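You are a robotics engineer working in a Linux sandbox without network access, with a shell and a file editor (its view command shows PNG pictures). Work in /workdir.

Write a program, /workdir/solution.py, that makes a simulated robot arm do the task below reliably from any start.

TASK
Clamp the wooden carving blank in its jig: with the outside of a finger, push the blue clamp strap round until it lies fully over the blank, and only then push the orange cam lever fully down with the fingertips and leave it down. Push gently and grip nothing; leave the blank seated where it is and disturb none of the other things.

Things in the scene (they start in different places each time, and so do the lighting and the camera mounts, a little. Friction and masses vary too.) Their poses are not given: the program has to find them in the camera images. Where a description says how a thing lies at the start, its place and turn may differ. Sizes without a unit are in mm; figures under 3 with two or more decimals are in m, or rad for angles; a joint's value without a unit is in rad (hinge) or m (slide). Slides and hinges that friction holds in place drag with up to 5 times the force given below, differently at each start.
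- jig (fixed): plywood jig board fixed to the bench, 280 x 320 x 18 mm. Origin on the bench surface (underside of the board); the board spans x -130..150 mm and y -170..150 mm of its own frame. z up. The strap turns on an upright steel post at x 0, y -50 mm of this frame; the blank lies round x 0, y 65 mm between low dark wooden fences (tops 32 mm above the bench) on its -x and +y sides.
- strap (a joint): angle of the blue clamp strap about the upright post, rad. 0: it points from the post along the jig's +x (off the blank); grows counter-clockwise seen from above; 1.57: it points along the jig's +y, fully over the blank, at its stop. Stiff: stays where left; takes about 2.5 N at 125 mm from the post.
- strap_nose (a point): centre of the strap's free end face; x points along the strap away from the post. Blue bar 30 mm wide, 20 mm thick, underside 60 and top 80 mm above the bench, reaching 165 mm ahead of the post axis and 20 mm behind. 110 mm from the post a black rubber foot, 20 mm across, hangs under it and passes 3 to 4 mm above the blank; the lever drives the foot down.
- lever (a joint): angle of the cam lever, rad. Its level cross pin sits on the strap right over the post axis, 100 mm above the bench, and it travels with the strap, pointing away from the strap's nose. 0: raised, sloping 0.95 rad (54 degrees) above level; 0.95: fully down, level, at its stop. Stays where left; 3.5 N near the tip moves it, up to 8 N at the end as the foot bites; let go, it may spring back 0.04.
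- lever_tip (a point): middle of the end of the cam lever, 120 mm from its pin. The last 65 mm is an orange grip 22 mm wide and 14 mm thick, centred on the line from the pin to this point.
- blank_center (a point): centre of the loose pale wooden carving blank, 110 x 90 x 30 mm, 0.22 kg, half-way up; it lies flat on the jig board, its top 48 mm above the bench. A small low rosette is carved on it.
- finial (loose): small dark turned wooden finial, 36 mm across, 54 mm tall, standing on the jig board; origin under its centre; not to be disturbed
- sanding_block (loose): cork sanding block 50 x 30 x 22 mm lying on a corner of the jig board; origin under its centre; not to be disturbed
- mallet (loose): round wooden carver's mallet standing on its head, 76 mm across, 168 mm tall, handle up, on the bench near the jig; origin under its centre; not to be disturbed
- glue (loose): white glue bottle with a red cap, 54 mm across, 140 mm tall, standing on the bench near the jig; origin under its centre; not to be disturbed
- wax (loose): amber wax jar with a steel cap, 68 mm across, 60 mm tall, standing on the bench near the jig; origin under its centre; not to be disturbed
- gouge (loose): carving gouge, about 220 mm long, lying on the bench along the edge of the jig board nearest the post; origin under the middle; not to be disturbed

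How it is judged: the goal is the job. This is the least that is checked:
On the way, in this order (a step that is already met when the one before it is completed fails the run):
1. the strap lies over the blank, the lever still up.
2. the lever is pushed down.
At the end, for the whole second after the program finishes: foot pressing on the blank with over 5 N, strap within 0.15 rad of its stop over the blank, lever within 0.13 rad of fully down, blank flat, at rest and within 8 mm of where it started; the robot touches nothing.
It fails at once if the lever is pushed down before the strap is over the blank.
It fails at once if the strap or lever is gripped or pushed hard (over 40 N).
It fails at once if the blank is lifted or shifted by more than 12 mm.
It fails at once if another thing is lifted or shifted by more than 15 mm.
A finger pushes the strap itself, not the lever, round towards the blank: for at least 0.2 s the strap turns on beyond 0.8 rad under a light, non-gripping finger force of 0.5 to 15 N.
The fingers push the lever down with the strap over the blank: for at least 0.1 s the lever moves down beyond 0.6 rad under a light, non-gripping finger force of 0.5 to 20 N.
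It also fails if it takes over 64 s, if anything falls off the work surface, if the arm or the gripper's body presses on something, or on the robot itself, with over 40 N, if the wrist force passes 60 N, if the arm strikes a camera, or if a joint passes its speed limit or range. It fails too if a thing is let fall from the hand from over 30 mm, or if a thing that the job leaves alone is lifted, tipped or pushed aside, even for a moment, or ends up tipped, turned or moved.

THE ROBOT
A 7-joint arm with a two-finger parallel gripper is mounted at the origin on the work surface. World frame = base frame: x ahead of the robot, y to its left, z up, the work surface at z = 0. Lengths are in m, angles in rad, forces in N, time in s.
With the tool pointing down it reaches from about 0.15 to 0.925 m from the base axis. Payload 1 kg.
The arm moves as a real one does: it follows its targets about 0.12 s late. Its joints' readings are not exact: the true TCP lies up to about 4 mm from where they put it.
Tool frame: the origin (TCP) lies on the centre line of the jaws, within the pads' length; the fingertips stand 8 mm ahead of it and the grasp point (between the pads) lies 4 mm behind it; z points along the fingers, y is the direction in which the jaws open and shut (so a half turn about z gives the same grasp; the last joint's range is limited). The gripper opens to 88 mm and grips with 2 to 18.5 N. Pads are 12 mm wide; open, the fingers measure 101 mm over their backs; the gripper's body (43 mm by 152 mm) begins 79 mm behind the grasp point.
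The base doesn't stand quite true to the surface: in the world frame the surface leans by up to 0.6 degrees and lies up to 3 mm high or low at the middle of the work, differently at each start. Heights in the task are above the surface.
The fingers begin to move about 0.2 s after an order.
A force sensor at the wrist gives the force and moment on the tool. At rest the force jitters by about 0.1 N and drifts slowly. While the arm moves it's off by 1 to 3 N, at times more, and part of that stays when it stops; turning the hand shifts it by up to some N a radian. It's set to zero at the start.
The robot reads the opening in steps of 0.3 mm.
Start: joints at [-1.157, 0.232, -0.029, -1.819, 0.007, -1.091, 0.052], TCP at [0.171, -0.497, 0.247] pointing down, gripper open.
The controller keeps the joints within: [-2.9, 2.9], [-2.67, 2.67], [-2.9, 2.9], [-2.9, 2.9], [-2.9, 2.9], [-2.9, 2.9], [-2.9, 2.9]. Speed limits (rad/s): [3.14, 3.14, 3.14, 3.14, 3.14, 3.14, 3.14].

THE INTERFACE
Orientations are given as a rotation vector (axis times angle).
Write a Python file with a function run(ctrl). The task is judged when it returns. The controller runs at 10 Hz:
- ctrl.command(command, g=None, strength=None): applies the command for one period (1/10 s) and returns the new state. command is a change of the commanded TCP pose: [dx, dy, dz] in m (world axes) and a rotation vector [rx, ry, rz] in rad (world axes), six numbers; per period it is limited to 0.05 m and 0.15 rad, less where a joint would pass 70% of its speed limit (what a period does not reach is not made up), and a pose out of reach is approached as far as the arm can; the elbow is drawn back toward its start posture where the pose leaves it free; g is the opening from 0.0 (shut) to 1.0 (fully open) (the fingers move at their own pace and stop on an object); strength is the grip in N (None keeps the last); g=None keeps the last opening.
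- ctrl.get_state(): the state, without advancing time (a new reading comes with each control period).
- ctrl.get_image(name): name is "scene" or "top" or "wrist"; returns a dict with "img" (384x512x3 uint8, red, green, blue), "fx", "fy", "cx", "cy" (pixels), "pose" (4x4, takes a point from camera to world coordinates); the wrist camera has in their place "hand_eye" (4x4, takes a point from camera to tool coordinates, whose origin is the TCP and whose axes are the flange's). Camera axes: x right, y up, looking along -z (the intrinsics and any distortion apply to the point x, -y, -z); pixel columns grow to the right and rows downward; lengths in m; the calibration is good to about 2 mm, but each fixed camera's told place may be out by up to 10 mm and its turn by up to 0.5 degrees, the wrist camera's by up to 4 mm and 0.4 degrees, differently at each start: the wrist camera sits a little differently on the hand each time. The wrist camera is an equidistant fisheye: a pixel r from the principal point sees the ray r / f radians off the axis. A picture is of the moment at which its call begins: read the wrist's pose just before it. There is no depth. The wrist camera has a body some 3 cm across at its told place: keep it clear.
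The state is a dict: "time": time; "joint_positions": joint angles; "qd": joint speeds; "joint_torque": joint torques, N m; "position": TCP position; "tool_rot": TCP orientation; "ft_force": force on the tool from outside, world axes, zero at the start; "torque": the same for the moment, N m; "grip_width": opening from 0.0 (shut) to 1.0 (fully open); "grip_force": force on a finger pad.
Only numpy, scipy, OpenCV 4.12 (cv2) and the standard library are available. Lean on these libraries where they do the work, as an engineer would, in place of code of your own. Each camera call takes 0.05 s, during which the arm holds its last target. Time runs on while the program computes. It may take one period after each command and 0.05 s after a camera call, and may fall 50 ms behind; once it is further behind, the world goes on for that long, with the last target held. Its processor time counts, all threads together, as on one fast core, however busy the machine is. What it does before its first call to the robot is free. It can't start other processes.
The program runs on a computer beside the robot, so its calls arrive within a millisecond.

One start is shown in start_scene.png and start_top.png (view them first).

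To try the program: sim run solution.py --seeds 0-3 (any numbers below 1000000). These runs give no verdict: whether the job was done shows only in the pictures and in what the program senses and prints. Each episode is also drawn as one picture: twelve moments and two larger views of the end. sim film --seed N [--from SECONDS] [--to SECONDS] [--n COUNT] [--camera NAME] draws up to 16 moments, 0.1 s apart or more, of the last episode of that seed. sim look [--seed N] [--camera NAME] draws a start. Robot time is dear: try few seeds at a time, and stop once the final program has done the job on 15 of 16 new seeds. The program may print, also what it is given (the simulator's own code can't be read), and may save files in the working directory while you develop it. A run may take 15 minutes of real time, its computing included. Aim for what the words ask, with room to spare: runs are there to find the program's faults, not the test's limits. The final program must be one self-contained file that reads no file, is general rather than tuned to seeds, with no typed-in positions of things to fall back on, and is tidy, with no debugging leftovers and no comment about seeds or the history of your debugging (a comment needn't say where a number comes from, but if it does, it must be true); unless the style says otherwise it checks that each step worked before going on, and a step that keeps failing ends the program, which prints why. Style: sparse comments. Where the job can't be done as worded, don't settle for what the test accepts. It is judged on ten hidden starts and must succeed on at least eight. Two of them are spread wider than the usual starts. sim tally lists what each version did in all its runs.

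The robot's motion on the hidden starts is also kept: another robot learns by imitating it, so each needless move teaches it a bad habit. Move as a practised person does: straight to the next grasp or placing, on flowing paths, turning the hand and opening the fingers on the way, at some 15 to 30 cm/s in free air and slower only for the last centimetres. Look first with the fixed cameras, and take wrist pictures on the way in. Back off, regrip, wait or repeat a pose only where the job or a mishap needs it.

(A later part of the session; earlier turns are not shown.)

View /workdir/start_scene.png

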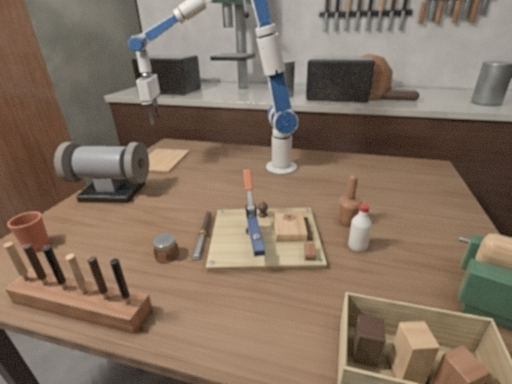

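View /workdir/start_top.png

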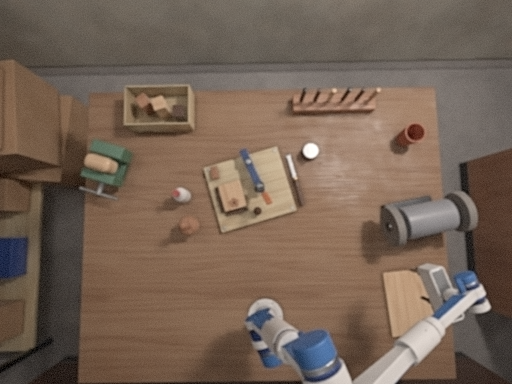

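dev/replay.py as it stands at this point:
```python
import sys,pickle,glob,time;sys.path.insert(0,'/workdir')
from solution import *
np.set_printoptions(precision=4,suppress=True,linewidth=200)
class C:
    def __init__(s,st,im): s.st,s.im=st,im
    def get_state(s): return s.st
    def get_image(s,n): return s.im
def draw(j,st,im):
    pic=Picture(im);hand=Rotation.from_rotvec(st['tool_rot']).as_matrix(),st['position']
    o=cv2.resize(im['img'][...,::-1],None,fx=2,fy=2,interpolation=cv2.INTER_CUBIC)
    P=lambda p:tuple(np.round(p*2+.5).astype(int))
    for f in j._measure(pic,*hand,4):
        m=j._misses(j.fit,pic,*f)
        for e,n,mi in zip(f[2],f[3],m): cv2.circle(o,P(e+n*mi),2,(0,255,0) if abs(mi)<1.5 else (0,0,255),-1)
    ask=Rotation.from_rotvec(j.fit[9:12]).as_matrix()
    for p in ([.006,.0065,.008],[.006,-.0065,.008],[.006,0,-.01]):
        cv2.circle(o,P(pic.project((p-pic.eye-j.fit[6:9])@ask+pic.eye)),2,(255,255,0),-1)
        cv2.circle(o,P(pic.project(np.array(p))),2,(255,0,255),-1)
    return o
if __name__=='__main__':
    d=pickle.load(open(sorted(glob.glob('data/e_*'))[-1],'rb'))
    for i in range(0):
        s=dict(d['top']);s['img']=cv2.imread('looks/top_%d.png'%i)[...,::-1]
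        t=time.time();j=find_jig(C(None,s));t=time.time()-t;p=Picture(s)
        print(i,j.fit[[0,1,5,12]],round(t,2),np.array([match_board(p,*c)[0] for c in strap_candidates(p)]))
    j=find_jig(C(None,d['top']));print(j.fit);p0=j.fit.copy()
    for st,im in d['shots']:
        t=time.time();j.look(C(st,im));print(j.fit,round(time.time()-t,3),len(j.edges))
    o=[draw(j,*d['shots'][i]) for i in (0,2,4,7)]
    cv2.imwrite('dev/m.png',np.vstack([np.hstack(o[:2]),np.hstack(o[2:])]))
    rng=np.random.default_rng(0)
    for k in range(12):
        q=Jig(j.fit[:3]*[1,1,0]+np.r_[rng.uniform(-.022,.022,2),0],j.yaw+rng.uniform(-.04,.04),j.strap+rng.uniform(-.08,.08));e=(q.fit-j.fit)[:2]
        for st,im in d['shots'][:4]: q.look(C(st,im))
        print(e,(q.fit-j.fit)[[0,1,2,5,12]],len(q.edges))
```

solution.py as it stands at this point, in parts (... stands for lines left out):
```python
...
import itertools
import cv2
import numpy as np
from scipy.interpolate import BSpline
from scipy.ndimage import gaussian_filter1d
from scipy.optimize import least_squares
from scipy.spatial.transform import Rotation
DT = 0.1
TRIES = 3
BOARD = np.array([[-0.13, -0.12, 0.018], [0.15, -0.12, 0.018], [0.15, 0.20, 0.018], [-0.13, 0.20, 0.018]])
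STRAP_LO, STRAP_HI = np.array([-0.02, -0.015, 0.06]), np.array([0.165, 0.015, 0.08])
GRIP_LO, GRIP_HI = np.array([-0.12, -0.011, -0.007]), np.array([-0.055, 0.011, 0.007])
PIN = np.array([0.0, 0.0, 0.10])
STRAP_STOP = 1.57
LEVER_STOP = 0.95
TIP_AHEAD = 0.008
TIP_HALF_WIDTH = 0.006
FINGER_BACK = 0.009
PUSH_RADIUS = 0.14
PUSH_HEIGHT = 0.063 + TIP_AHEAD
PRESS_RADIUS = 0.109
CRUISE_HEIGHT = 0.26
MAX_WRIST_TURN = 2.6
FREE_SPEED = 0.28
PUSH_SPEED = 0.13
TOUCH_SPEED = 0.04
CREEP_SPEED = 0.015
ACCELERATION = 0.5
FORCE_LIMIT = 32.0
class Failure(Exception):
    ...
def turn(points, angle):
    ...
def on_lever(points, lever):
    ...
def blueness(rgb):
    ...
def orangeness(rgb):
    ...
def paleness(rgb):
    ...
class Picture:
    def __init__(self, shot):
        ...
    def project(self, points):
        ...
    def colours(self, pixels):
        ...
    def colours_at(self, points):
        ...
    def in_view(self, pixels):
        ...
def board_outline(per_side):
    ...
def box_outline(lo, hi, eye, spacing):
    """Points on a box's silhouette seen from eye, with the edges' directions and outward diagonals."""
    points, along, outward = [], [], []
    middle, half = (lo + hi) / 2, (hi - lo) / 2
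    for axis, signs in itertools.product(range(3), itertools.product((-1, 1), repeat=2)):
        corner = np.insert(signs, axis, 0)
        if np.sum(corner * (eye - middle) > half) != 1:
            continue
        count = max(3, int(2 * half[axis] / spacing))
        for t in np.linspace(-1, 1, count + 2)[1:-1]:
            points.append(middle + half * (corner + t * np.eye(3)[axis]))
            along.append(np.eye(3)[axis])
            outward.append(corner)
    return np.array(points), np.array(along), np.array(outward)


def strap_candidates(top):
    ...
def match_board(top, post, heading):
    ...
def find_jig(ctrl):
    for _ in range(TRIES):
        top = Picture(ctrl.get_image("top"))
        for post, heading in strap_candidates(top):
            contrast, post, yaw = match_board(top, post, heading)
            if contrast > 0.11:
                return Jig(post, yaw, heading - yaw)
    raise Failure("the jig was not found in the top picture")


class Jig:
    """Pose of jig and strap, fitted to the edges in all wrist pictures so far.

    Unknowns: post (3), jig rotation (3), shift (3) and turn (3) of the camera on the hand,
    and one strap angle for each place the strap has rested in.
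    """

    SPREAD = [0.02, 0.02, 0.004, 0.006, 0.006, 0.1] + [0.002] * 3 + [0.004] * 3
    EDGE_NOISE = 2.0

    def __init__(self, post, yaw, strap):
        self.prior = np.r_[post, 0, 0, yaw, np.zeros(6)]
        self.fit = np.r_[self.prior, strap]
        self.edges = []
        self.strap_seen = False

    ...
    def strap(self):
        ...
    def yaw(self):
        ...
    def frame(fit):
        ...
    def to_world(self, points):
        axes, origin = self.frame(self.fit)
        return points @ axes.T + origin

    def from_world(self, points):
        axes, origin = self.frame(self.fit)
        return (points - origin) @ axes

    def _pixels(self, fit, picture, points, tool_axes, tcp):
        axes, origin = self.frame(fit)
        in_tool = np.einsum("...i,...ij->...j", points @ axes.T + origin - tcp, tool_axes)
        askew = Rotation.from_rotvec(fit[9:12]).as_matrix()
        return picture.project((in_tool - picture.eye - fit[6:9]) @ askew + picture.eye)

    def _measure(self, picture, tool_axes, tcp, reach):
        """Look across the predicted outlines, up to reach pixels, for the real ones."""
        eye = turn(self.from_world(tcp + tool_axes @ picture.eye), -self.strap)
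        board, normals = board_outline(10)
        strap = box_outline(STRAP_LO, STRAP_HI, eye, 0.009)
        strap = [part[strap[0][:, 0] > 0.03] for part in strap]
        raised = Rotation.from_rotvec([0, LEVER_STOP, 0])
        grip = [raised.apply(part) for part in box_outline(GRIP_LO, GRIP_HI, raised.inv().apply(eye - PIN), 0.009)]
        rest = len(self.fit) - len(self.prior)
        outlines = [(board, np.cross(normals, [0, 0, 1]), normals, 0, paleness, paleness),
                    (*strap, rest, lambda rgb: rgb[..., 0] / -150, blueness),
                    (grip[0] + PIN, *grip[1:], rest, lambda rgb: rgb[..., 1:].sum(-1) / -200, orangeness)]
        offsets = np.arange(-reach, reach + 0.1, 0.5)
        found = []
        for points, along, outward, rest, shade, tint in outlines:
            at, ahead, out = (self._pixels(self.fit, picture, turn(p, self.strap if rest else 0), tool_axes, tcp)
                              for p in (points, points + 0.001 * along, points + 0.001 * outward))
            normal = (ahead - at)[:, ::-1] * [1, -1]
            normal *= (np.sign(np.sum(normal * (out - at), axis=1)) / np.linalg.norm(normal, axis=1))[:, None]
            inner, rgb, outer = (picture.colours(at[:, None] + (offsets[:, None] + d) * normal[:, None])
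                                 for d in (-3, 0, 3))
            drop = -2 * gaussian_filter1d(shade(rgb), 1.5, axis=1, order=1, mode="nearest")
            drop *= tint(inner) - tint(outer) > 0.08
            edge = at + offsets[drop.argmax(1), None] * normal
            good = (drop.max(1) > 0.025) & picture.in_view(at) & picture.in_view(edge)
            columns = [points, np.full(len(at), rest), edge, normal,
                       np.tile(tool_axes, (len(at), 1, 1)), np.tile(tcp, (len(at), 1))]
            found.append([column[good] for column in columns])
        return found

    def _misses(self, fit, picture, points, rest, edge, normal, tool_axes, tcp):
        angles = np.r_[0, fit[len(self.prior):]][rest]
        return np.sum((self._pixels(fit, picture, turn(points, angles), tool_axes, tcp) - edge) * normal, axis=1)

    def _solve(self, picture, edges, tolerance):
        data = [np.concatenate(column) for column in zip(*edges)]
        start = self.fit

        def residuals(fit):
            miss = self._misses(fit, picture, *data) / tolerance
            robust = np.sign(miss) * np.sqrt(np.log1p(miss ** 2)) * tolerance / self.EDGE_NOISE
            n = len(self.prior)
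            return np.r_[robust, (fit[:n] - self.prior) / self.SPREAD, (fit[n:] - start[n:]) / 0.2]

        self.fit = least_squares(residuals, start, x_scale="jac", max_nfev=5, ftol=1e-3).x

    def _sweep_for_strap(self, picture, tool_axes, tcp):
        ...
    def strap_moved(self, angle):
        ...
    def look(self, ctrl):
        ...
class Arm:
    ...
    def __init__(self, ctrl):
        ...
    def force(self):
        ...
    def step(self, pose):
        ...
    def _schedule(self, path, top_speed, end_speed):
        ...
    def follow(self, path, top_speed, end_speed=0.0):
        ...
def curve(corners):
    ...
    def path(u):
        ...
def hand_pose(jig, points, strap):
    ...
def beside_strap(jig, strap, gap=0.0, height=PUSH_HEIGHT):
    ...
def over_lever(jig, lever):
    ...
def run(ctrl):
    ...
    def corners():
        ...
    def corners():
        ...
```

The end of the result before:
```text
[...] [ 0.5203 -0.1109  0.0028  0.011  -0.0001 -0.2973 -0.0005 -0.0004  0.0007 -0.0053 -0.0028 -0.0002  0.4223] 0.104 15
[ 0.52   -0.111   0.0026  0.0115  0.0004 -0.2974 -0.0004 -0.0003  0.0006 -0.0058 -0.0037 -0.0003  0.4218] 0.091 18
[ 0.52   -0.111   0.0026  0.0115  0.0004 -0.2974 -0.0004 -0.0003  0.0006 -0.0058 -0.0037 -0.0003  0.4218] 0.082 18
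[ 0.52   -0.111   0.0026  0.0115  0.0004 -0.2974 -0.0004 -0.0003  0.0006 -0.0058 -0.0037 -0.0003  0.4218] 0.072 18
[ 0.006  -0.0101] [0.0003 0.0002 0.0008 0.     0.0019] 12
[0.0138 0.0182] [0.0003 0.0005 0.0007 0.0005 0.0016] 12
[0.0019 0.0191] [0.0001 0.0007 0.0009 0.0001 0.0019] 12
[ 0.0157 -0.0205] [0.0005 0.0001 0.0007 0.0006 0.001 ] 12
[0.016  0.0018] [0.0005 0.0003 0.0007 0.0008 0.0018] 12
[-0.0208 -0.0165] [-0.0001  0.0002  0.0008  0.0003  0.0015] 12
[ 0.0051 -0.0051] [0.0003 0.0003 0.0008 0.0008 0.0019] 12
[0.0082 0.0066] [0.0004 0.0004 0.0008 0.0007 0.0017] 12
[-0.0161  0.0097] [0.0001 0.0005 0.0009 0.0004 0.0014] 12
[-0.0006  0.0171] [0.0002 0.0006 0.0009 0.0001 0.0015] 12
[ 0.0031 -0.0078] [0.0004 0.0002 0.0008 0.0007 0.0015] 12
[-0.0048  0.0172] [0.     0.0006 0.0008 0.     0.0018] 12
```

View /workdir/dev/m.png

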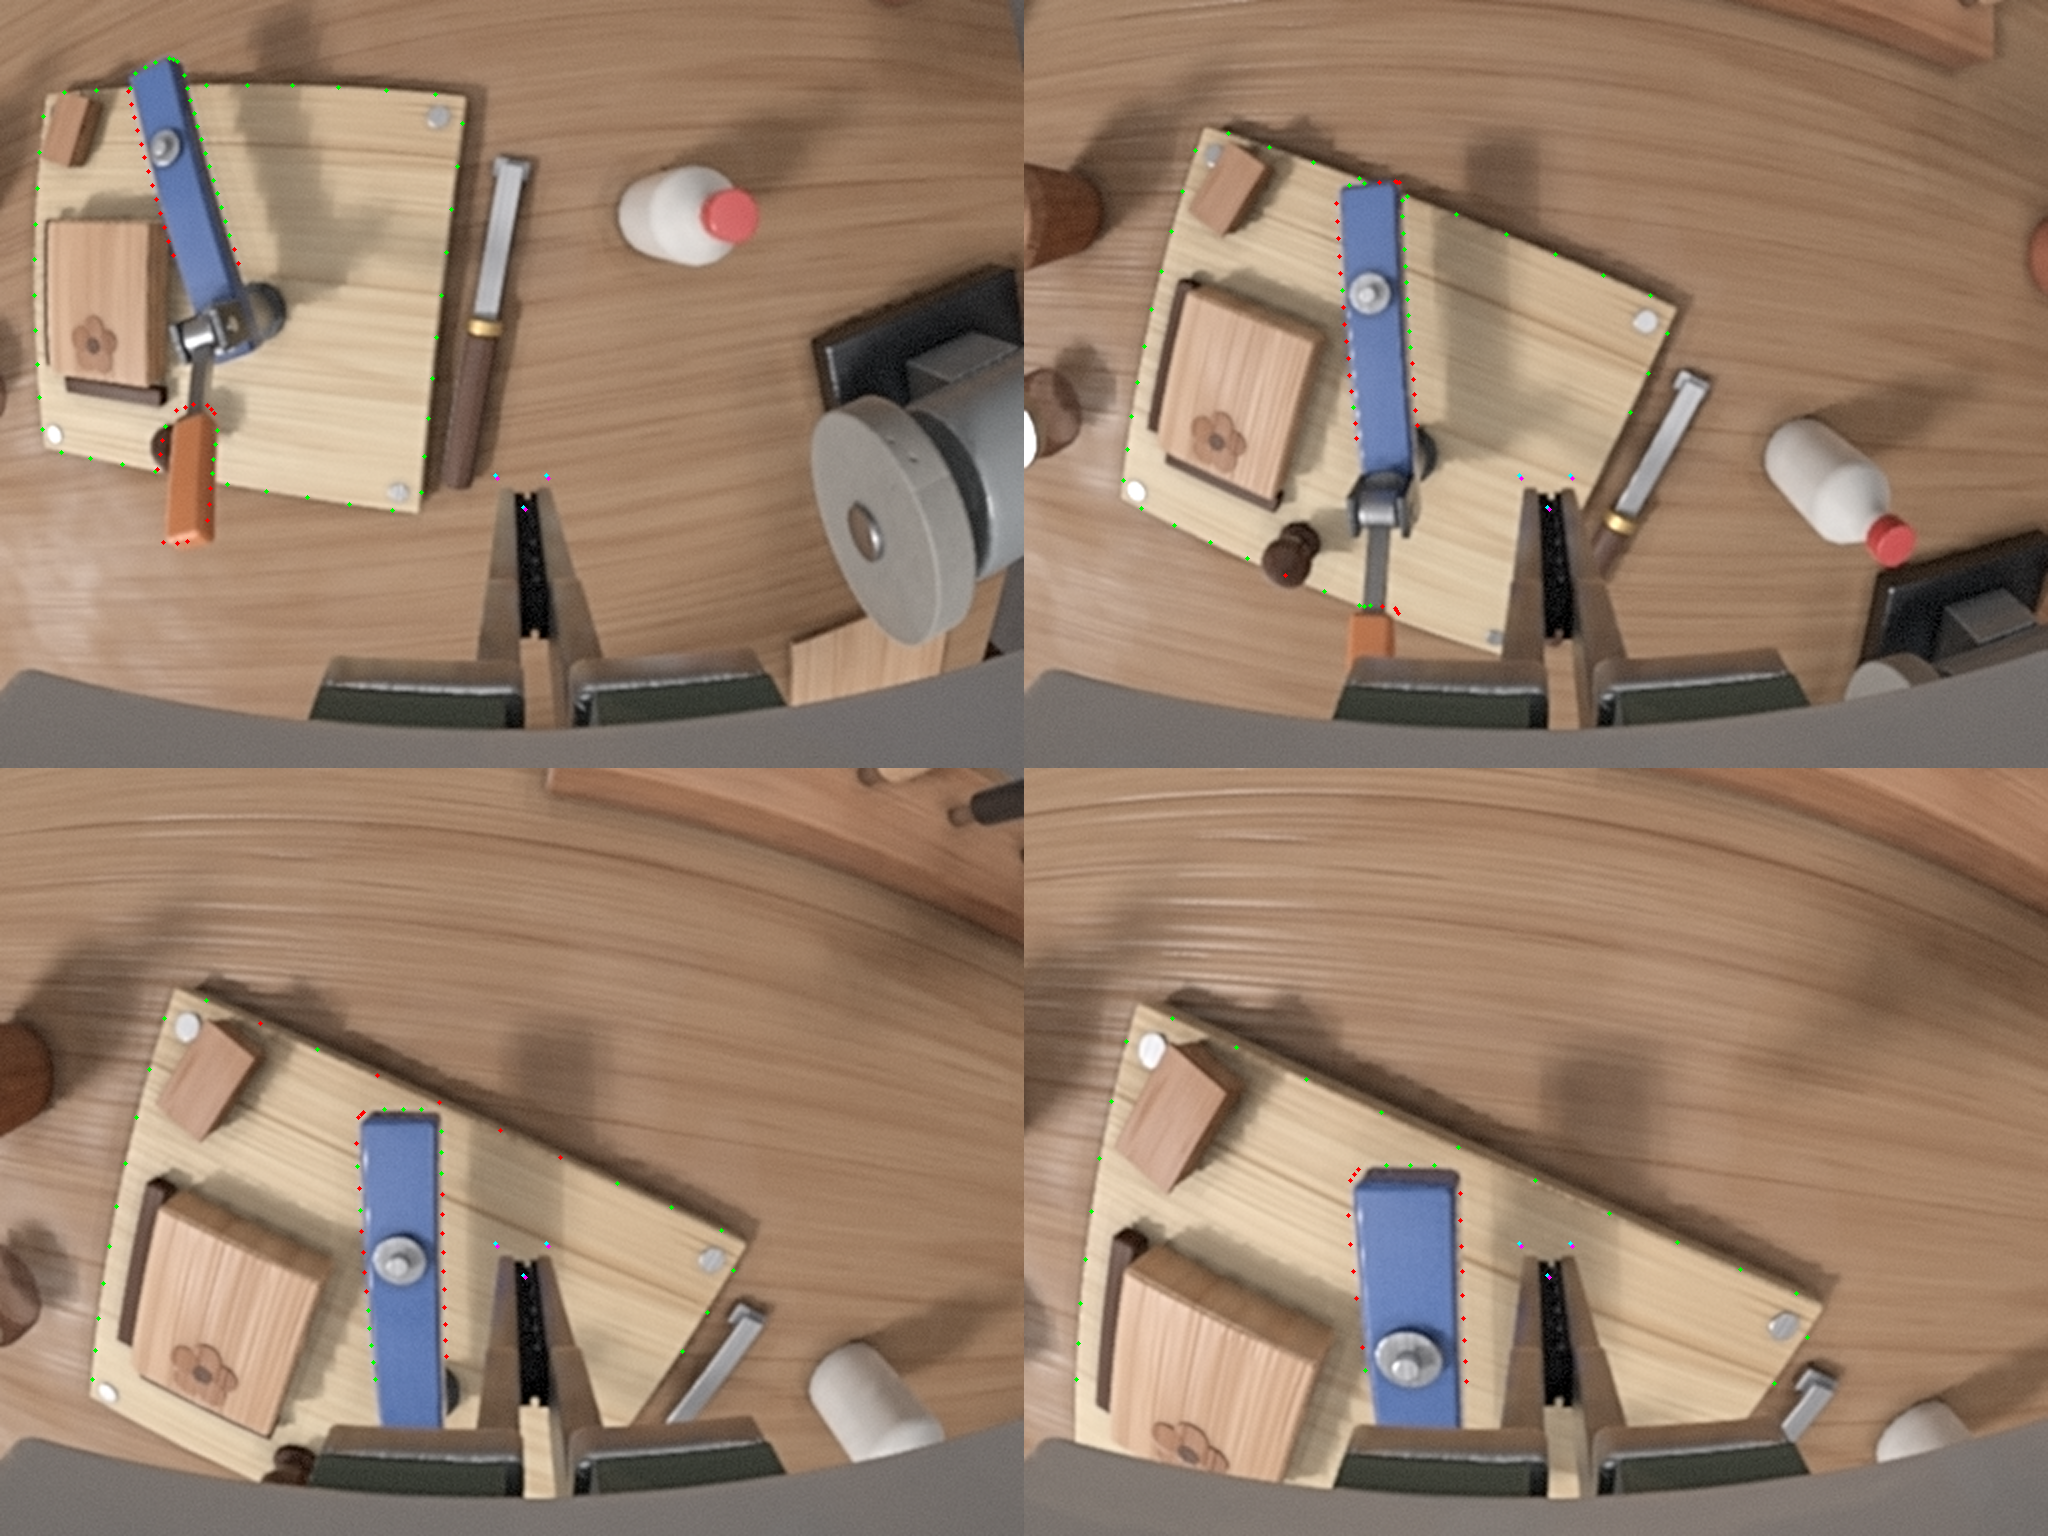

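```bash
cd /workdir; python3 - <<'E'
s=open('solution.py').read()
s=s.replace("PIN = np","EDGE_ROUNDING = 0.0012\nPIN = np",1)
s=s.replace("(hi - lo) / 2\n","(hi - lo) / 2 - EDGE_ROUNDING\n")
s=s.replace("[0.004] * 3\n","[0.004] * 3 + [0.05]\n").replace("np.zeros(6)]","np.zeros(7)]")
s=s.replace("on the hand,\n    and one","on the hand,\n    the raised lever's angle, and one")
a=s.index("        raised = Rot");b=s.index("        offsets = ")
s=s[:a]+'''        level = Rotation.from_rotvec([0, self.lever - LEVER_STOP, 0])
        grip = box_outline(GRIP_LO, GRIP_HI, level.apply(eye - PIN), 0.009)
        grip = [part[grip[0][:, 0] < -0.06] for part in grip]
        rest = len(self.fit) - len(self.prior)
        outlines = [(board, np.cross(normals, [0, 0, 1]), normals, 0, False, paleness, paleness),
                    (*strap, rest, False, lambda rgb: rgb[..., 0] / -150, blueness),
                    (*grip, rest, True, lambda rgb: rgb[..., 1:].sum(-1) / -200, orangeness)]
'''+s[b:]
a=s.index("        for points, along, outward, rest");b=s.index("            normal = (ahead")
s=s[:a]+'''        for points, along, outward, rest, on_grip, shade, tint in outlines:
            part = np.full(len(points), rest), np.full(len(points), on_grip)
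            at, ahead, out = (self._pixels(self.fit, picture, self._pose_parts(self.fit, p, *part), tool_axes, tcp)
                              for p in (points, points + 0.001 * along, points + 0.001 * outward))
'''+s[b:]
s=s.replace("[points, np.full(len(at), rest), edge, normal,\n                       np.tile","[points, *part, edge, normal, np.tile")
a=s.index("    def _misses");b=s.index("    def _solve")
s=s[:a]+'''    def _misses(self, fit, picture, points, rest, on_grip, edge, normal, tool_axes, tcp):
        pixels = self._pixels(fit, picture, self._pose_parts(fit, points, rest, on_grip), tool_axes, tcp)
        return np.sum((pixels - edge) * normal, axis=1)

'''+s[b:]
s=s.replace("    def _pixels(","""    def _pose_parts(self, fit, points, rest, on_grip):
        points = np.where(on_grip[:, None], on_lever(points, fit[12]), points)
        return turn(points, np.r_[0, fit[13:]][rest])

    def _pixels(""")
s=s.replace("    @property\n    def yaw","    @property\n    def lever(self):\n        return self.fit[12]\n\n    @property\n    def yaw")
open('solution.py','w').write(s)
E
sed -i 's/zip(f\[2\],f\[3\],m)/zip(f[3],f[4],m)/; s/5,12\]/5,12,13]/g' dev/replay.py; python3 dev/replay.py
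cat > dev/wrap_tail.py <<'E'

import pickle, time
_run = run
class Rec:
    def __init__(s, c): s.c=c; s.log=[]; s.shots=[]
    def get_state(s): return s.c.get_state()
    def command(s, *a, **k):
        st=s.c.command(*a, **k); s.log.append((a[0], st)); return st
    def get_image(s, n):
        st=s.c.get_state(); im=s.c.get_image(n); s.shots.append((n,st,im)); return im
_init=Jig.__init__; _J=[]
def _i(self,*a): _init(self,*a); _J.append(self)
Jig.__init__=_i
def run(ctrl):
    np.set_printoptions(precision=4,suppress=True,linewidth=200)
    r=Rec(ctrl); s0=ctrl.get_state()
    try: _run(r)
    finally:
        end={n:ctrl.get_image(n) for n in ('wrist','scene','top')}
        f='/workdir/data/r_%07d.pkl'%(time.time()*10%1e7)
        pickle.dump(dict(s0=s0,log=r.log,shots=r.shots,end=end,st=ctrl.get_state(),fit=_J[-1].fit if _J else None),open(f,'wb')); print(f, _J[-1].fit)
E
cat > dev/show.py <<'E'
import sys,pickle,glob;sys.path.insert(0,'/workdir')
from solution import *
np.set_printoptions(precision=1,suppress=True,linewidth=200,floatmode='fixed')
d=pickle.load(open(sorted(glob.glob('data/r_*'))[int(sys.argv[1])],'rb'))
j=Jig(np.zeros(3),0,0);j.fit=d['fit']
p=d['s0']['position'].copy();last=p.copy();lt=0
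for c,s in d['log']:
    p=p+c[:3];yaw=np.arctan2(*Rotation.from_rotvec(s['tool_rot']).apply([1,0,0])[1::-1])
    q=j.from_world(s['position']);ang=np.arctan2(q[1],q[0])+np.arctan2(.015+FINGER_BACK,PUSH_RADIUS)
    e=turn(q,-j.strap)-[TIP_HALF_WIDTH,0,TIP_AHEAD]-PIN
    lev=LEVER_STOP-(np.arctan2(e[2],-e[0])-np.arctan2(.007,PRESS_RADIUS))
    print('%5.2f'%s['time'],'v%4.0f'%(np.linalg.norm(s['position']-last)/(s['time']-lt)*1e3),q*1e3,'st %.3f lv %.3f'%(ang,lev),'err',turn(p-s['position'],-yaw)*1e3,'F',turn(s['ft_force'],-yaw),'g %.1f q7 %.2f'%(s['grip_force'],s['joint_positions'][6]))
    last=s['position'];lt=s['time']
E
cat solution.py dev/wrap_tail.py > dev/w.py; sim run dev/w.py --seeds 0; python3 dev/show.py -1
```

```text
[ 0.5287 -0.1097  0.      0.      0.     -0.2816  0.      0.      0.      0.      0.      0.      0.      0.42  ]
[ 0.523  -0.1118  0.003   0.0067  0.002  -0.2946  0.0001 -0.      0.0007 -0.0035  0.0008  0.      0.0646  0.4192] 0.127 3
[ 0.5218 -0.1118  0.0031  0.0084  0.0026 -0.2936 -0.0005  0.0002  0.0008 -0.0043  0.     -0.0013  0.0732  0.4165] 0.085 6
[ 0.5211 -0.1116  0.003   0.0087  0.0037 -0.293  -0.001   0.0003  0.0007 -0.0042 -0.0001 -0.0024  0.0755  0.4171] 0.102 9
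[ 0.5207 -0.1113  0.0028  0.0093  0.0039 -0.2933 -0.0011  0.0003  0.0007 -0.0041 -0.0006 -0.0031  0.0758  0.4172] 0.087 12
[ 0.5205 -0.1112  0.0028  0.0092  0.0037 -0.293  -0.0011  0.0003  0.0007 -0.0038 -0.0011 -0.0034  0.0779  0.4162] 0.083 15
[ 0.5201 -0.1113  0.0028  0.0087  0.0037 -0.2932 -0.001   0.0003  0.0007 -0.0043 -0.0022 -0.0034  0.0788  0.415 ] 0.09 18
[ 0.5199 -0.1114  0.0027  0.0087  0.0041 -0.2935 -0.0009  0.0003  0.0007 -0.0045 -0.0027 -0.0034  0.0773  0.4156] 0.097 21
[ 0.5199 -0.1114  0.0026  0.0088  0.0045 -0.2937 -0.0009  0.0004  0.0006 -0.0045 -0.0029 -0.0034  0.0763  0.416 ] 0.103 24
[ 0.006  -0.0101] [ 0.0007 -0.0001  0.0003  0.0002  0.0003  0.0016] 12
[0.0138 0.0182] [ 0.0008  0.0002  0.0003 -0.     -0.0089  0.0021] 12
[0.0019 0.0191] [ 0.0005  0.0004  0.0003 -0.0002  0.0058  0.0008] 12
[ 0.0157 -0.0205] [ 0.001  -0.0002  0.0002  0.0004  0.0011  0.0018] 12
[0.016  0.0018] [0.0008 0.0002 0.0003 0.0004 0.0014 0.0014] 12
[-0.0208 -0.0165] [ 0.0003 -0.      0.0003  0.0002  0.0067  0.0008] 12
[ 0.0051 -0.0051] [0.0006 0.0001 0.0003 0.0001 0.0064 0.0013] 12
[0.0082 0.0066] [0.0008 0.0001 0.0003 0.     0.0005 0.0015] 12
[-0.0161  0.0097] [ 0.0003  0.0004  0.0004 -0.0002  0.0091  0.0008] 12
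[-0.0006  0.0171] [ 0.0006  0.0004  0.0003 -0.0003  0.0047  0.0012] 12
[ 0.0031 -0.0078] [ 0.0006  0.      0.0003 -0.      0.0056  0.0012] 12
[-0.0048  0.0172] [ 0.0004  0.0003  0.0003 -0.      0.0042  0.001 ] 12
seed 0: ran (14.43 s, 0.08 s of it while the program computed)
  peaks (forces smoothed over 0.04 s; joint_speed as a share of its limit): {'wrist_N': 20.29, 'joint_speed': 0.18}
  printed:
    [ 0.5227 -0.1111  0.0036  0.0063 -0.0001 -0.2969  0.0001 -0.      0.0009 -0.0033  0.0005  0.      0.0803  0.4173]
    [ 0.5218 -0.1108  0.0036  0.0073  0.0009 -0.2953 -0.0005  0.0001  0.0009 -0.0037  0.0001 -0.0009  0.0888  0.4135]
    [ 0.521  -0.1105  0.0033  0.0079  0.0023 -0.2945 -0.0011  0.0001  0.0008 -0.0039 -0.0003 -0.0017  0.0861  0.4149]
    [ 0.5208 -0.1104  0.0031  0.0084  0.0026 -0.2952 -0.0012  0.0001  0.0008 -0.0042 -0.0006 -0.0017  0.0842  0.4156]
    [ 0.5219 -0.1109  0.0026  0.0086  0.002  -0.295  -0.0004  0.0003  0.0006 -0.0046  0.0007 -0.0025  0.0852  0.4168  1.5639]
    [ 0.5224 -0.1107  0.0024  0.0094  0.0009 -0.2949 -0.0001  0.0003  0.0006 -0.0041  0.0013 -0.0028  0.0847  0.4169  1.5667]
    [ 0.5229 -0.1105  0.0023  0.0096  0.0007 -0.2937  0.0001  0.0001  0.0005 -0.0036  0.0021 -0.0039  0.0859  0.4168  1.5694]
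    /workdir/data/r_2156218.pkl [ 0.5229 -0.1105  0.0023  0.0096  0.0007 -0.2937  0.0001  0.0001  0.0005 -0.0036  0.0021 -0.0039  0.0859  0.4168  1.5694]
seed 0 drawn, picture: /workdir/pics/film_4_0.png
1 run
 0.23 v   1 [-225.5 -468.9  248.8] st -1.849 lv 0.726 err [-1.5  5.0 -0.1] F [-0.1 -0.4 -0.2] g 0.0 q7 0.05
 0.33 v  33 [-223.1 -466.8  249.7] st -1.847 lv 0.723 err [-2.6  7.2 -0.8] F [-0.2 -0.4  0.2] g 0.0 q7 0.05
 0.43 v  66 [-219.2 -461.6  249.6] st -1.844 lv 0.720 err [-3.5 11.5 -0.4] F [ 0.3 -0.5  0.3] g 0.0 q7 0.05
 0.53 v 108 [-212.6 -453.0  249.5] st -1.840 lv 0.715 err [-4.3 17.1  0.2] F [-0.6 -0.4 -1.2] g 0.0 q7 0.05
 0.63 v 161 [-202.7 -440.3  249.7] st -1.832 lv 0.707 err [-4.8 22.5  0.5] F [-0.9 -0.5 -0.6] g 0.0 q7 0.05
 0.73 v 211 [-189.7 -423.9  250.2] st -1.822 lv 0.695 err [-4.5 27.4  0.7] F [ 0.0 -1.6 -0.1] g 0.0 q7 0.04
 0.83 v 251 [-174.1 -404.2  250.8] st -1.808 lv 0.679 err [-3.2 29.5  0.7] F [-0.2 -1.7  0.1] g 0.0 q7 0.04
 0.93 v 268 [-157.4 -383.3  251.5] st -1.791 lv 0.661 err [-1.7 29.9  0.7] F [-0.1 -0.7 -1.3] g 0.0 q7 0.04
 1.03 v 271 [-140.6 -362.1  252.2] st -1.771 lv 0.641 err [ 0.1 29.9  0.6] F [-0.7  0.3  0.8] g 0.0 q7 0.04
 1.13 v 270 [-123.9 -340.8  252.9] st -1.750 lv 0.619 err [ 2.0 29.8  0.6] F [-0.5  0.4 -0.2] g 0.0 q7 0.03
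 1.23 v 269 [-108.0 -319.1  252.9] st -1.727 lv 0.595 err [ 4.7 29.6  1.2] F [-0.7 -0.2 -0.4] g 0.0 q7 0.03
 1.33 v 269 [ -92.0 -297.6  254.0] st -1.701 lv 0.566 err [ 7.2 29.3  0.7] F [-1.6 -1.1 -0.4] g 0.0 q7 0.03
 1.43 v 270 [ -75.3 -276.4  255.0] st -1.667 lv 0.534 err [ 9.0 28.9  0.3] F [ 0.3 -1.0 -0.4] g 0.0 q7 0.02
 1.53 v 269 [ -58.7 -255.2  255.6] st -1.627 lv 0.500 err [10.8 28.4  0.2] F [-1.6 -0.4 -0.5] g 0.0 q7 0.02
 1.63 v 270 [ -42.1 -234.0  256.2] st -1.579 lv 0.461 err [12.6 27.7  0.1] F [-0.6 -0.5  1.0] g 0.0 q7 0.01
 1.73 v 270 [ -25.5 -212.7  256.8] st -1.520 lv 0.417 err [14.3 26.9  0.1] F [-0.5  0.4 -0.1] g 0.0 q7 0.00
 1.83 v 270 [  -8.8 -191.5  257.3] st -1.447 lv 0.367 err [16.0 26.0  0.0] F [-1.0 -0.4 -0.0] g 0.0 q7 -0.00
 1.93 v 270 [   7.8 -170.3  257.8] st -1.355 lv 0.310 err [17.6 25.0 -0.1] F [ 0.0 -0.1  0.4] g 0.0 q7 -0.01
 2.03 v 270 [  24.5 -149.1  258.3] st -1.238 lv 0.244 err [19.1 23.9 -0.2] F [-0.2  0.1  0.2] g 0.0 q7 -0.03
 2.18 v 212 [  44.0 -124.0  258.6] st -1.060 lv 0.155 err [15.5 15.9  0.4] F [-2.0 -0.7 -0.4] g 0.0 q7 -0.04
 2.28 v 190 [  56.7 -109.8  259.3] st -0.924 lv 0.096 err [19.4 20.1  0.5] F [-0.9  0.1  0.4] g 0.0 q7 -0.05
 2.38 v 242 [ 72.2 -91.2 260.0] st -0.731 lv 0.012 err [21.1 20.5  0.3] F [-1.7 -1.4 -0.7] g 0.0 q7 -0.07
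 2.53 v 204 [ 90.9 -67.0 259.9] st -0.465 lv -0.109 err [18.7 15.6 -1.6] F [-3.4 -1.1  0.3] g 0.0 q7 -0.09
 2.63 v 204 [104.0 -51.4 258.2] st -0.290 lv -0.192 err [19.9 16.2 -5.9] F [-1.5 -0.9  0.2] g 0.0 q7 -0.10
 2.73 v 228 [117.4 -34.0 252.7] st -0.112 lv -0.288 err [16.4 12.3 -9.7] F [-0.7  0.3 -1.0] g 0.0 q7 -0.12
 2.88 v 160 [129.5 -16.7 241.2] st 0.042 lv -0.389 err [ 10.7   6.7 -11.0] F [-1.5 -1.5  0.3] g 0.0 q7 -0.13
 2.98 v 155 [136.3  -7.0 231.1] st 0.118 lv -0.453 err [  9.1   5.3 -17.2] F [-1.5 -1.2  0.6] g 0.0 q7 -0.14
 3.08 v 183 [142.5   0.7 215.8] st 0.175 lv -0.509 err [  5.8   4.0 -22.4] F [-0.8  0.5  0.8] g 0.0 q7 -0.15
 3.23 v 169 [147.0   6.7 191.6] st 0.215 lv -0.568 err [  1.3   2.1 -24.0] F [-1.2 -1.0  0.0] g 0.0 q7 -0.16
 3.33 v 207 [148.6   8.7 171.1] st 0.228 lv -0.602 err [ -1.0   2.1 -31.2] F [-1.1 -1.2 -0.2] g 0.0 q7 -0.16
 3.43 v 265 [147.8   9.9 144.7] st 0.237 lv -0.669 err [ -0.9   2.8 -29.2] F [-1.7 -0.4  0.9] g 0.0 q7 -0.15
 3.53 v 250 [146.4  11.6 119.7] st 0.249 lv -1.015 err [ -0.3   3.8 -23.7] F [-0.8 -0.6 -1.3] g 0.0 q7 -0.15
 3.63 v 205 [144.8  14.3  99.4] st 0.268 lv 3.363 err [ -0.0   5.0 -17.5] F [-2.3 -0.7 -1.5] g 0.0 q7 -0.14
 3.73 v 154 [143.0  17.9  84.5] st 0.294 lv 3.060 err [  0.1   6.3 -10.8] F [-1.6 -0.7 -0.2] g 0.0 q7 -0.14
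 3.83 v 103 [140.7  22.7  75.7] st 0.329 lv 3.065 err [ 0.2  6.3 -4.1] F [-1.3 -0.8 -0.0] g 0.0 q7 -0.13
 3.93 v  61 [138.9  27.5  72.5] st 0.366 lv 3.134 err [ 0.1  3.9 -1.0] F [-1.9 -0.2 -0.7] g 0.0 q7 -0.13
 4.03 v  36 [137.8  30.9  71.7] st 0.390 lv 3.190 err [-0.1  3.2 -0.2] F [-1.8 -0.3  0.2] g 0.0 q7 -0.13
 4.13 v  28 [136.8  33.4  71.2] st 0.409 lv 3.229 err [0.2 3.2 0.3] F [-1.6 -1.5 -0.0] g 0.0 q7 -0.14
 4.23 v  28 [135.7  35.9  70.7] st 0.429 lv 3.265 err [0.5 3.3 0.8] F [-1.5 -1.0  0.1] g 0.4 q7 -0.15
 4.33 v   2 [135.8  36.0  70.9] st 0.429 lv 3.268 err [1.2 8.1 0.7] F [-0.2 -5.5 -3.2] g 2.4 q7 -0.16
 4.43 v  10 [135.6  37.0  71.0] st 0.436 lv 3.285 err [ 2.2 15.7  0.7] F [ 1.6 -8.3 -5.8] g 3.6 q7 -0.19
 4.53 v  48 [134.0  41.5  71.4] st 0.470 lv 3.358 err [ 3.3 21.0  0.3] F [ 2.4 -8.3 -5.3] g 3.7 q7 -0.23
 4.63 v  96 [130.6  50.6  71.6] st 0.539 lv 3.473 err [ 3.5 21.4  0.1] F [ 2.4 -8.5 -5.1] g 3.7 q7 -0.27
 4.73 v 108 [126.2  60.4  71.7] st 0.616 lv 3.569 err [ 3.4 20.7 -0.0] F [ 2.0 -9.1 -4.3] g 3.7 q7 -0.32
 4.83 v 107 [121.2  69.9  71.8] st 0.693 lv 3.641 err [ 3.4 20.1 -0.1] F [ 1.5 -8.5 -5.4] g 3.7 q7 -0.37
 4.93 v 106 [115.5  78.8  71.8] st 0.769 lv 3.695 err [ 3.4 19.5 -0.2] F [ 2.3 -7.9 -4.8] g 3.7 q7 -0.42
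 5.03 v 106 [109.1  87.4  71.8] st 0.845 lv 3.738 err [ 3.4 19.0 -0.2] F [ 1.3 -8.6 -5.8] g 3.7 q7 -0.48
 5.13 v 106 [102.2  95.4  71.8] st 0.921 lv 3.771 err [ 3.3 18.4 -0.1] F [-0.1 -7.7 -6.6] g 3.7 q7 -0.53
 5.23 v 106 [ 94.7 102.9  71.7] st 0.996 lv 3.798 err [ 3.3 17.9 -0.1] F [ 0.4 -8.8 -5.7] g 3.7 q7 -0.58
 5.33 v 105 [ 86.7 109.7  71.7] st 1.072 lv 3.820 err [ 3.2 17.5 -0.1] F [ 0.4 -8.0 -6.1] g 3.6 q7 -0.64
 5.43 v 105 [ 78.3 115.9  71.7] st 1.146 lv 3.837 err [ 3.2 17.1 -0.1] F [ 0.1 -7.6 -6.0] g 3.6 q7 -0.69
 5.53 v 104 [ 69.5 121.5  71.7] st 1.221 lv 3.851 err [ 3.2 16.7 -0.1] F [-0.3 -7.9 -5.4] g 3.6 q7 -0.75
 5.63 v 103 [ 60.3 126.3  71.7] st 1.295 lv 3.863 err [ 3.2 16.1 -0.0] F [-0.7 -6.5 -6.0] g 3.6 q7 -0.80
 5.73 v  98 [ 51.4 130.2  71.7] st 1.365 lv 3.871 err [ 3.0 13.0 -0.0] F [-1.1 -7.9 -5.1] g 3.5 q7 -0.85
 5.83 v  72 [ 44.6 132.7  71.8] st 1.416 lv 3.877 err [ 2.5  8.7 -0.2] F [-2.9 -7.3 -6.0] g 3.4 q7 -0.90
 5.93 v  43 [ 40.5 134.1  71.7] st 1.447 lv 3.880 err [ 2.1  5.6 -0.2] F [-3.0 -6.9 -5.0] g 3.3 q7 -0.92
 6.03 v  17 [ 38.9 134.6  71.7] st 1.459 lv 3.881 err [ 2.0  5.1 -0.2] F [-3.2 -6.7 -5.3] g 3.4 q7 -0.94
 6.13 v  12 [ 37.8 134.9  71.7] st 1.468 lv 3.882 err [ 2.0  5.1 -0.2] F [-3.4 -6.4 -5.4] g 3.4 q7 -0.95
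 6.23 v  12 [ 36.6 135.2  71.7] st 1.476 lv 3.882 err [ 2.0  5.1 -0.1] F [-3.6 -6.5 -5.3] g 3.4 q7 -0.96
 6.33 v  12 [ 35.5 135.6  71.7] st 1.485 lv 3.883 err [ 2.0  5.0 -0.1] F [-3.6 -6.5 -5.2] g 3.4 q7 -0.98
 6.43 v  12 [ 34.3 135.9  71.7] st 1.493 lv 3.883 err [ 2.0  5.0 -0.1] F [-3.6 -6.4 -5.5] g 3.4 q7 -0.99
 6.53 v  12 [ 33.2 136.2  71.7] st 1.502 lv 3.884 err [ 2.0  5.0 -0.1] F [-3.9 -6.4 -5.3] g 3.3 q7 -1.00
 6.63 v  12 [ 32.0 136.5  71.7] st 1.510 lv 3.885 err [ 2.0  5.0 -0.1] F [-3.5 -6.4 -5.4] g 3.3 q7 -1.01
 6.73 v  12 [ 30.8 136.7  71.7] st 1.519 lv 3.885 err [ 2.0  5.0 -0.1] F [-3.7 -6.6 -5.3] g 3.3 q7 -1.02
 6.83 v  12 [ 29.7 137.0  71.7] st 1.527 lv 3.886 err [ 2.0  4.9 -0.1] F [-3.7 -6.4 -5.4] g 3.3 q7 -1.04
 6.93 v  12 [ 28.5 137.2  71.7] st 1.536 lv 3.886 err [ 2.0  4.9 -0.1] F [-3.6 -6.4 -5.2] g 3.3 q7 -1.05
 7.03 v  12 [ 27.3 137.5  71.7] st 1.544 lv 3.887 err [ 2.0  4.9 -0.1] F [-4.1 -6.8 -5.5] g 3.3 q7 -1.06
 7.13 v  12 [ 26.2 137.7  71.7] st 1.553 lv 3.887 err [ 2.0  4.9 -0.1] F [-3.7 -6.1 -5.3] g 3.3 q7 -1.07
 7.23 v  12 [ 25.0 138.0  71.7] st 1.561 lv 3.887 err [ 2.0  4.9 -0.1] F [-3.4 -6.4 -5.7] g 3.3 q7 -1.08
 7.33 v  12 [ 23.8 138.2  71.7] st 1.570 lv 3.888 err [ 2.0  4.8 -0.1] F [-3.9 -6.6 -5.8] g 3.3 q7 -1.09
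 7.43 v  12 [ 22.6 138.4  71.7] st 1.578 lv 3.888 err [ 2.0  4.8 -0.1] F [-3.8 -6.3 -5.7] g 3.3 q7 -1.10
 7.53 v  12 [ 21.5 138.6  71.7] st 1.587 lv 3.889 err [ 2.0  4.8 -0.1] F [-3.7 -6.5 -5.8] g 3.3 q7 -1.11
 7.63 v   2 [ 21.3 138.7  71.8] st 1.588 lv 3.889 err [ 2.2  5.8 -0.2] F [-4.0 -9.2 -8.4] g 4.6 q7 -1.12
 7.73 v   1 [ 21.3 138.7  71.8] st 1.589 lv 3.890 err [ 2.3  6.9 -0.2] F [ -3.8 -11.3 -10.4] g 5.6 q7 -1.13
 7.83 v   1 [ 21.2 138.7  71.9] st 1.589 lv 3.890 err [2.1 4.7 0.9] F [ -3.5 -13.7 -12.8] g 6.8 q7 -1.14
 7.93 v  13 [ 21.2 138.8  73.2] st 1.589 lv 3.900 err [ 1.2 -0.6  4.4] F [-2.5 -8.3 -7.4] g 4.3 q7 -1.14
 8.03 v  37 [ 21.2 139.0  76.9] st 1.589 lv 3.926 err [-0.2 -6.1 11.6] F [-2.8 -0.4 -1.5] g 0.5 q7 -1.14
 8.13 v 100 [ 24.0 139.0  86.5] st 1.570 lv 3.996 err [-1.7 -6.9 18.8] F [-2.7  0.9 -0.6] g 0.0 q7 -1.14
 8.23 v 171 [ 28.4 138.0 103.0] st 1.538 lv 4.118 err [-2.6 -3.5 24.6] F [-2.3  0.6  0.4] g 0.0 q7 -1.14
 8.33 v 210 [ 30.1 136.8 123.9] st 1.524 lv -2.007 err [-3.7 -0.9 26.4] F [-3.7 -0.2  0.4] g 0.0 q7 -1.14
 8.48 v 179 [ 30.1 134.8 150.6] st 1.521 lv -1.808 err [-7.4  0.4 17.5] F [-2.5  0.7  0.4] g 0.0 q7 -1.15
 8.58 v 154 [ 28.5 129.2 164.9] st 1.524 lv -1.695 err [-11.4   1.0  17.5] F [-2.0  0.5 -0.8] g 0.0 q7 -1.17
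 8.68 v 178 [ 27.2 119.5 179.8] st 1.517 lv -1.564 err [-15.3   2.8  14.0] F [-2.7  0.2 -0.5] g 0.0 q7 -1.19
 8.83 v 149 [ 25.1 103.1 194.9] st 1.502 lv -1.398 err [-17.4   4.7   7.4] F [-1.9  0.6 -0.5] g 0.0 q7 -1.22
 8.93 v 172 [ 21.7  87.6 201.6] st 1.498 lv -1.274 err [-26.2   6.5   5.9] F [-2.4  1.9  0.4] g 0.0 q7 -1.25
 9.03 v 242 [ 16.9  64.6 207.2] st 1.484 lv -1.090 err [-30.3   7.3   2.9] F [-3.0  0.3  1.9] g 0.0 q7 -1.29
 9.18 v 219 [ 10.2  32.6 211.0] st 1.438 lv -0.809 err [-24.1   4.9  -0.1] F [-2.4  0.4  0.1] g 0.0 q7 -1.35
 9.28 v 208 [  6.6  12.1 211.6] st 1.239 lv -0.615 err [-24.6   4.3  -1.5] F [-2.5  0.2 -0.1] g 0.0 q7 -1.39
 9.38 v 217 [  3.4  -9.3 211.1] st -1.056 lv -0.409 err [-19.4   2.7  -2.9] F [-2.9  0.7  0.5] g 0.0 q7 -1.43
 9.48 v 172 [  1.4 -26.4 209.4] st -1.349 lv -0.248 err [-13.5   1.3  -3.6] F [-2.8  0.8  0.5] g 0.0 q7 -1.47
 9.58 v 120 [  0.5 -38.2 207.9] st -1.389 lv -0.140 err [-7.9  0.5 -3.9] F [-2.5  0.3  0.1] g 0.0 q7 -1.49
 9.68 v  71 [  0.2 -45.0 205.8] st -1.397 lv -0.076 err [-4.2  0.3 -3.6] F [-2.6  0.2  0.2] g 0.0 q7 -1.51
 9.78 v  44 [  0.1 -48.6 203.4] st -1.399 lv -0.037 err [-3.7  0.2 -3.1] F [-2.4  0.6 -0.0] g 0.0 q7 -1.52
 9.88 v  38 [  0.0 -51.6 201.1] st -1.400 lv -0.003 err [-3.7  0.1 -2.8] F [-2.6  0.6 -0.1] g 0.0 q7 -1.53
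 9.98 v  41 [  0.1 -54.9 198.7] st -1.400 lv 0.035 err [-5.4  0.2 -3.9] F [-2.1  1.2 -0.2] g 0.0 q7 -1.53
10.08 v  58 [  0.1 -59.6 195.2] st -1.399 lv 0.088 err [-6.6  0.2 -5.4] F [-1.8  0.5  0.0] g 0.0 q7 -1.54
10.18 v  66 [  0.3 -64.6 191.0] st -1.397 lv 0.148 err [-7.1  0.4 -6.4] F [-0.8  1.7  2.3] g 1.2 q7 -1.55
10.28 v  79 [  0.3 -70.4 185.7] st -1.397 lv 0.220 err [-6.5  0.4 -6.8] F [-1.6  1.3  2.1] g 1.2 q7 -1.57
10.38 v  80 [  0.3 -75.9 180.0] st -1.397 lv 0.293 err [-5.8  0.4 -7.0] F [-1.3  0.9  1.9] g 1.2 q7 -1.58
10.48 v  79 [  0.3 -80.9 173.9] st -1.397 lv 0.365 err [-5.1  0.4 -7.3] F [-1.2  0.1  2.2] g 1.1 q7 -1.59
10.58 v  78 [  0.3 -85.4 167.6] st -1.397 lv 0.437 err [-4.5  0.4 -7.5] F [-1.4  0.4  2.4] g 1.1 q7 -1.60
10.68 v  77 [  0.3 -89.4 161.0] st -1.398 lv 0.507 err [-3.9  0.4 -7.8] F [-1.2 -0.3  2.8] g 1.1 q7 -1.60
10.78 v  77 [  0.3 -92.9 154.2] st -1.398 lv 0.578 err [-3.4  0.5 -8.1] F [-2.0  0.4  2.1] g 1.1 q7 -1.61
10.88 v  77 [  0.3 -95.9 147.1] st -1.398 lv 0.648 err [-2.8  0.5 -8.3] F [-1.4 -0.3  2.3] g 1.1 q7 -1.62
10.98 v  76 [  0.3 -98.4 139.9] st -1.398 lv 0.717 err [-2.1  0.5 -8.3] F [-1.4 -0.8  1.9] g 1.1 q7 -1.62
11.08 v  69 [   0.3 -100.3  133.3] st -1.398 lv 0.780 err [-1.1  0.5 -5.3] F [-1.6 -0.9  2.1] g 1.4 q7 -1.63
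11.18 v  41 [   0.4 -101.2  129.3] st -1.397 lv 0.818 err [-0.4  0.5 -2.7] F [-1.0 -0.4  2.9] g 1.8 q7 -1.63
11.28 v  20 [   0.4 -101.5  127.4] st -1.397 lv 0.836 err [-0.3  0.5 -2.2] F [-1.2 -0.4  3.6] g 1.9 q7 -1.63
11.38 v  14 [   0.4 -101.8  126.0] st -1.397 lv 0.849 err [-0.3  0.5 -2.2] F [-1.2 -0.4  3.9] g 2.0 q7 -1.63
11.48 v  14 [   0.4 -102.0  124.5] st -1.397 lv 0.862 err [-0.2  0.5 -2.1] F [-0.9 -0.7  3.8] g 2.1 q7 -1.63
11.58 v  15 [   0.4 -102.2  123.1] st -1.397 lv 0.876 err [-0.2  0.5 -2.1] F [-0.9 -0.8  4.3] g 2.2 q7 -1.63
11.68 v  15 [   0.4 -102.4  121.7] st -1.397 lv 0.889 err [-0.1  0.5 -2.0] F [-1.0 -1.1  5.1] g 2.4 q7 -1.63
11.78 v  14 [   0.4 -102.6  120.2] st -1.397 lv 0.902 err [-0.1  0.5 -2.0] F [-1.0 -1.5  5.0] g 2.5 q7 -1.63
11.88 v  14 [   0.4 -102.8  118.8] st -1.397 lv 0.915 err [-0.1  0.5 -2.0] F [-1.1 -1.2  5.0] g 2.6 q7 -1.63
11.98 v  14 [   0.4 -102.9  117.4] st -1.397 lv 0.928 err [-0.1  0.5 -2.0] F [-0.8 -1.4  5.6] g 2.8 q7 -1.63
12.08 v  13 [   0.4 -103.0  116.1] st -1.397 lv 0.940 err [-0.0  0.5 -2.1] F [-0.8 -1.1  5.9] g 2.9 q7 -1.63
12.18 v   8 [   0.4 -103.1  115.3] st -1.397 lv 0.947 err [-0.0  0.6 -2.7] F [ 0.0  0.5 12.5] g 6.2 q7 -1.63
12.28 v   2 [   0.5 -103.1  115.1] st -1.396 lv 0.949 err [-0.0  0.7 -4.0] F [ 0.7  3.4 17.2] g 8.6 q7 -1.63
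12.38 v   1 [   0.6 -103.1  115.1] st -1.396 lv 0.949 err [-0.0  0.7 -1.5] F [ 1.4  4.6 19.8] g 9.9 q7 -1.63
12.48 v   3 [   0.4 -103.1  115.4] st -1.397 lv 0.947 err [-0.0  0.6  5.6] F [ 0.2 -0.2  8.5] g 4.2 q7 -1.63
12.58 v  47 [  -3.6 -103.8  117.6] st -1.436 lv 0.927 err [ 0.7 -3.5 15.6] F [-2.1  0.6 -0.7] g 0.0 q7 -1.63
12.68 v 105 [  -4.7 -104.1  128.0] st -1.446 lv 0.834 err [ 1.1 -4.5 21.1] F [-2.9  0.9 -0.6] g 0.0 q7 -1.63
12.78 v 163 [  -2.4 -104.0  144.2] st -1.424 lv 0.697 err [ 1.2 -2.2 17.2] F [-2.4  1.2  0.3] g 0.0 q7 -1.63
12.88 v 138 [  -1.0 -104.0  157.9] st -1.411 lv 0.588 err [ 1.3 -0.9 10.8] F [-2.3  1.0  0.4] g 0.0 q7 -1.63
12.98 v  86 [  -0.5 -103.9  166.5] st -1.406 lv 0.525 err [ 1.3 -0.3  4.6] F [-2.8  0.4  0.5] g 0.0 q7 -1.63
```

View /workdir/pics/film_4_0.png

```bash
cd /workdir; sim film --seed 0 --from 4.0 --to 12.9 --n 12 --camera wrist; sim film --seed 0 --from 7.0 --to 7.6 --n 2
```

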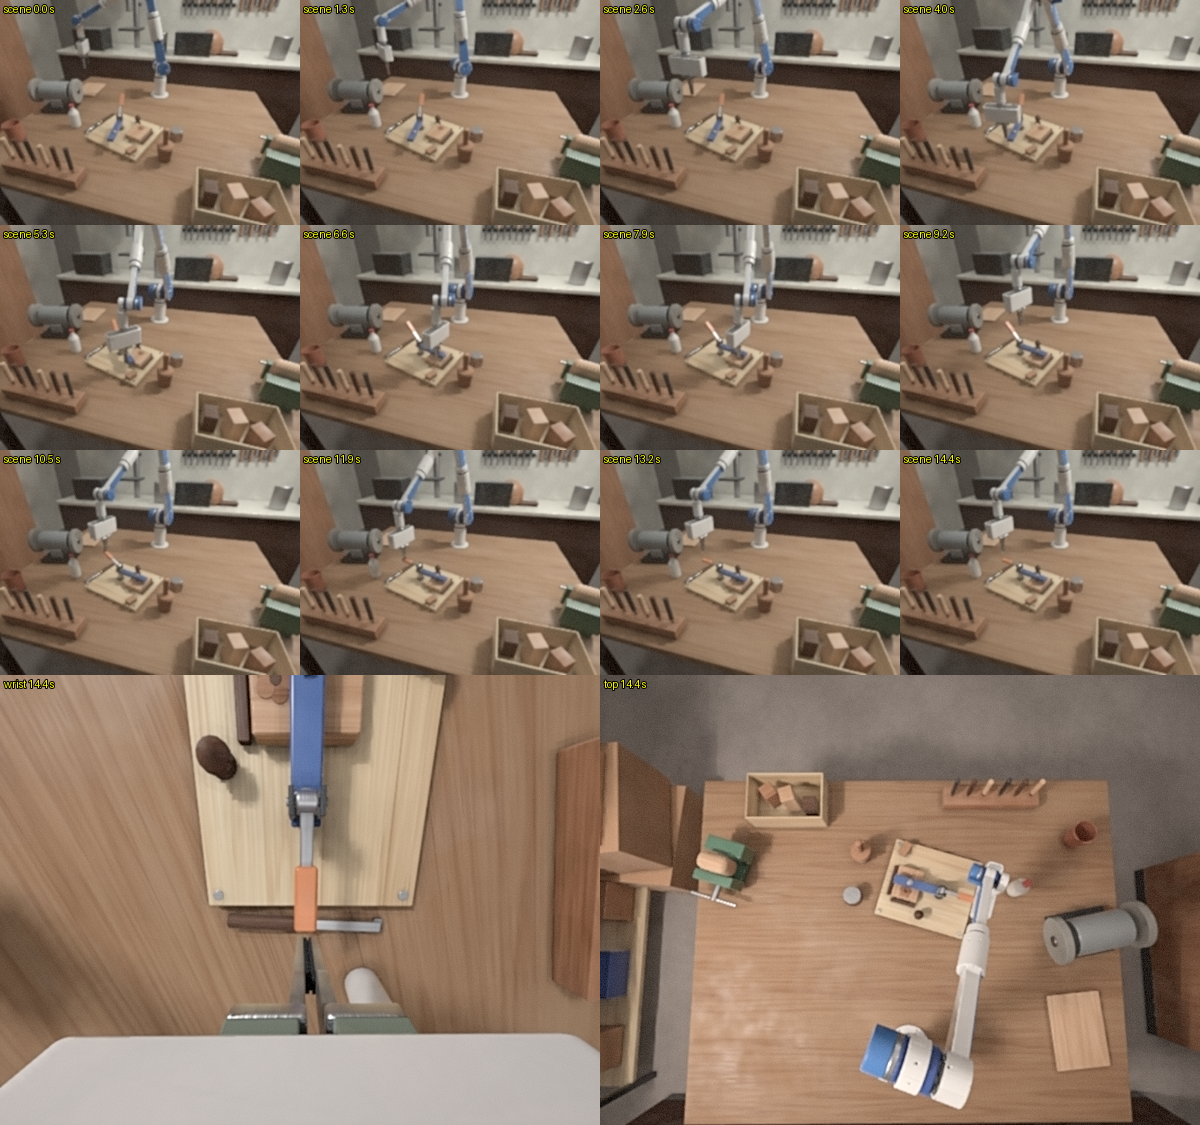

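```text
picture: /workdir/pics/part_0_0.png
picture: /workdir/pics/part_1_0.png
```

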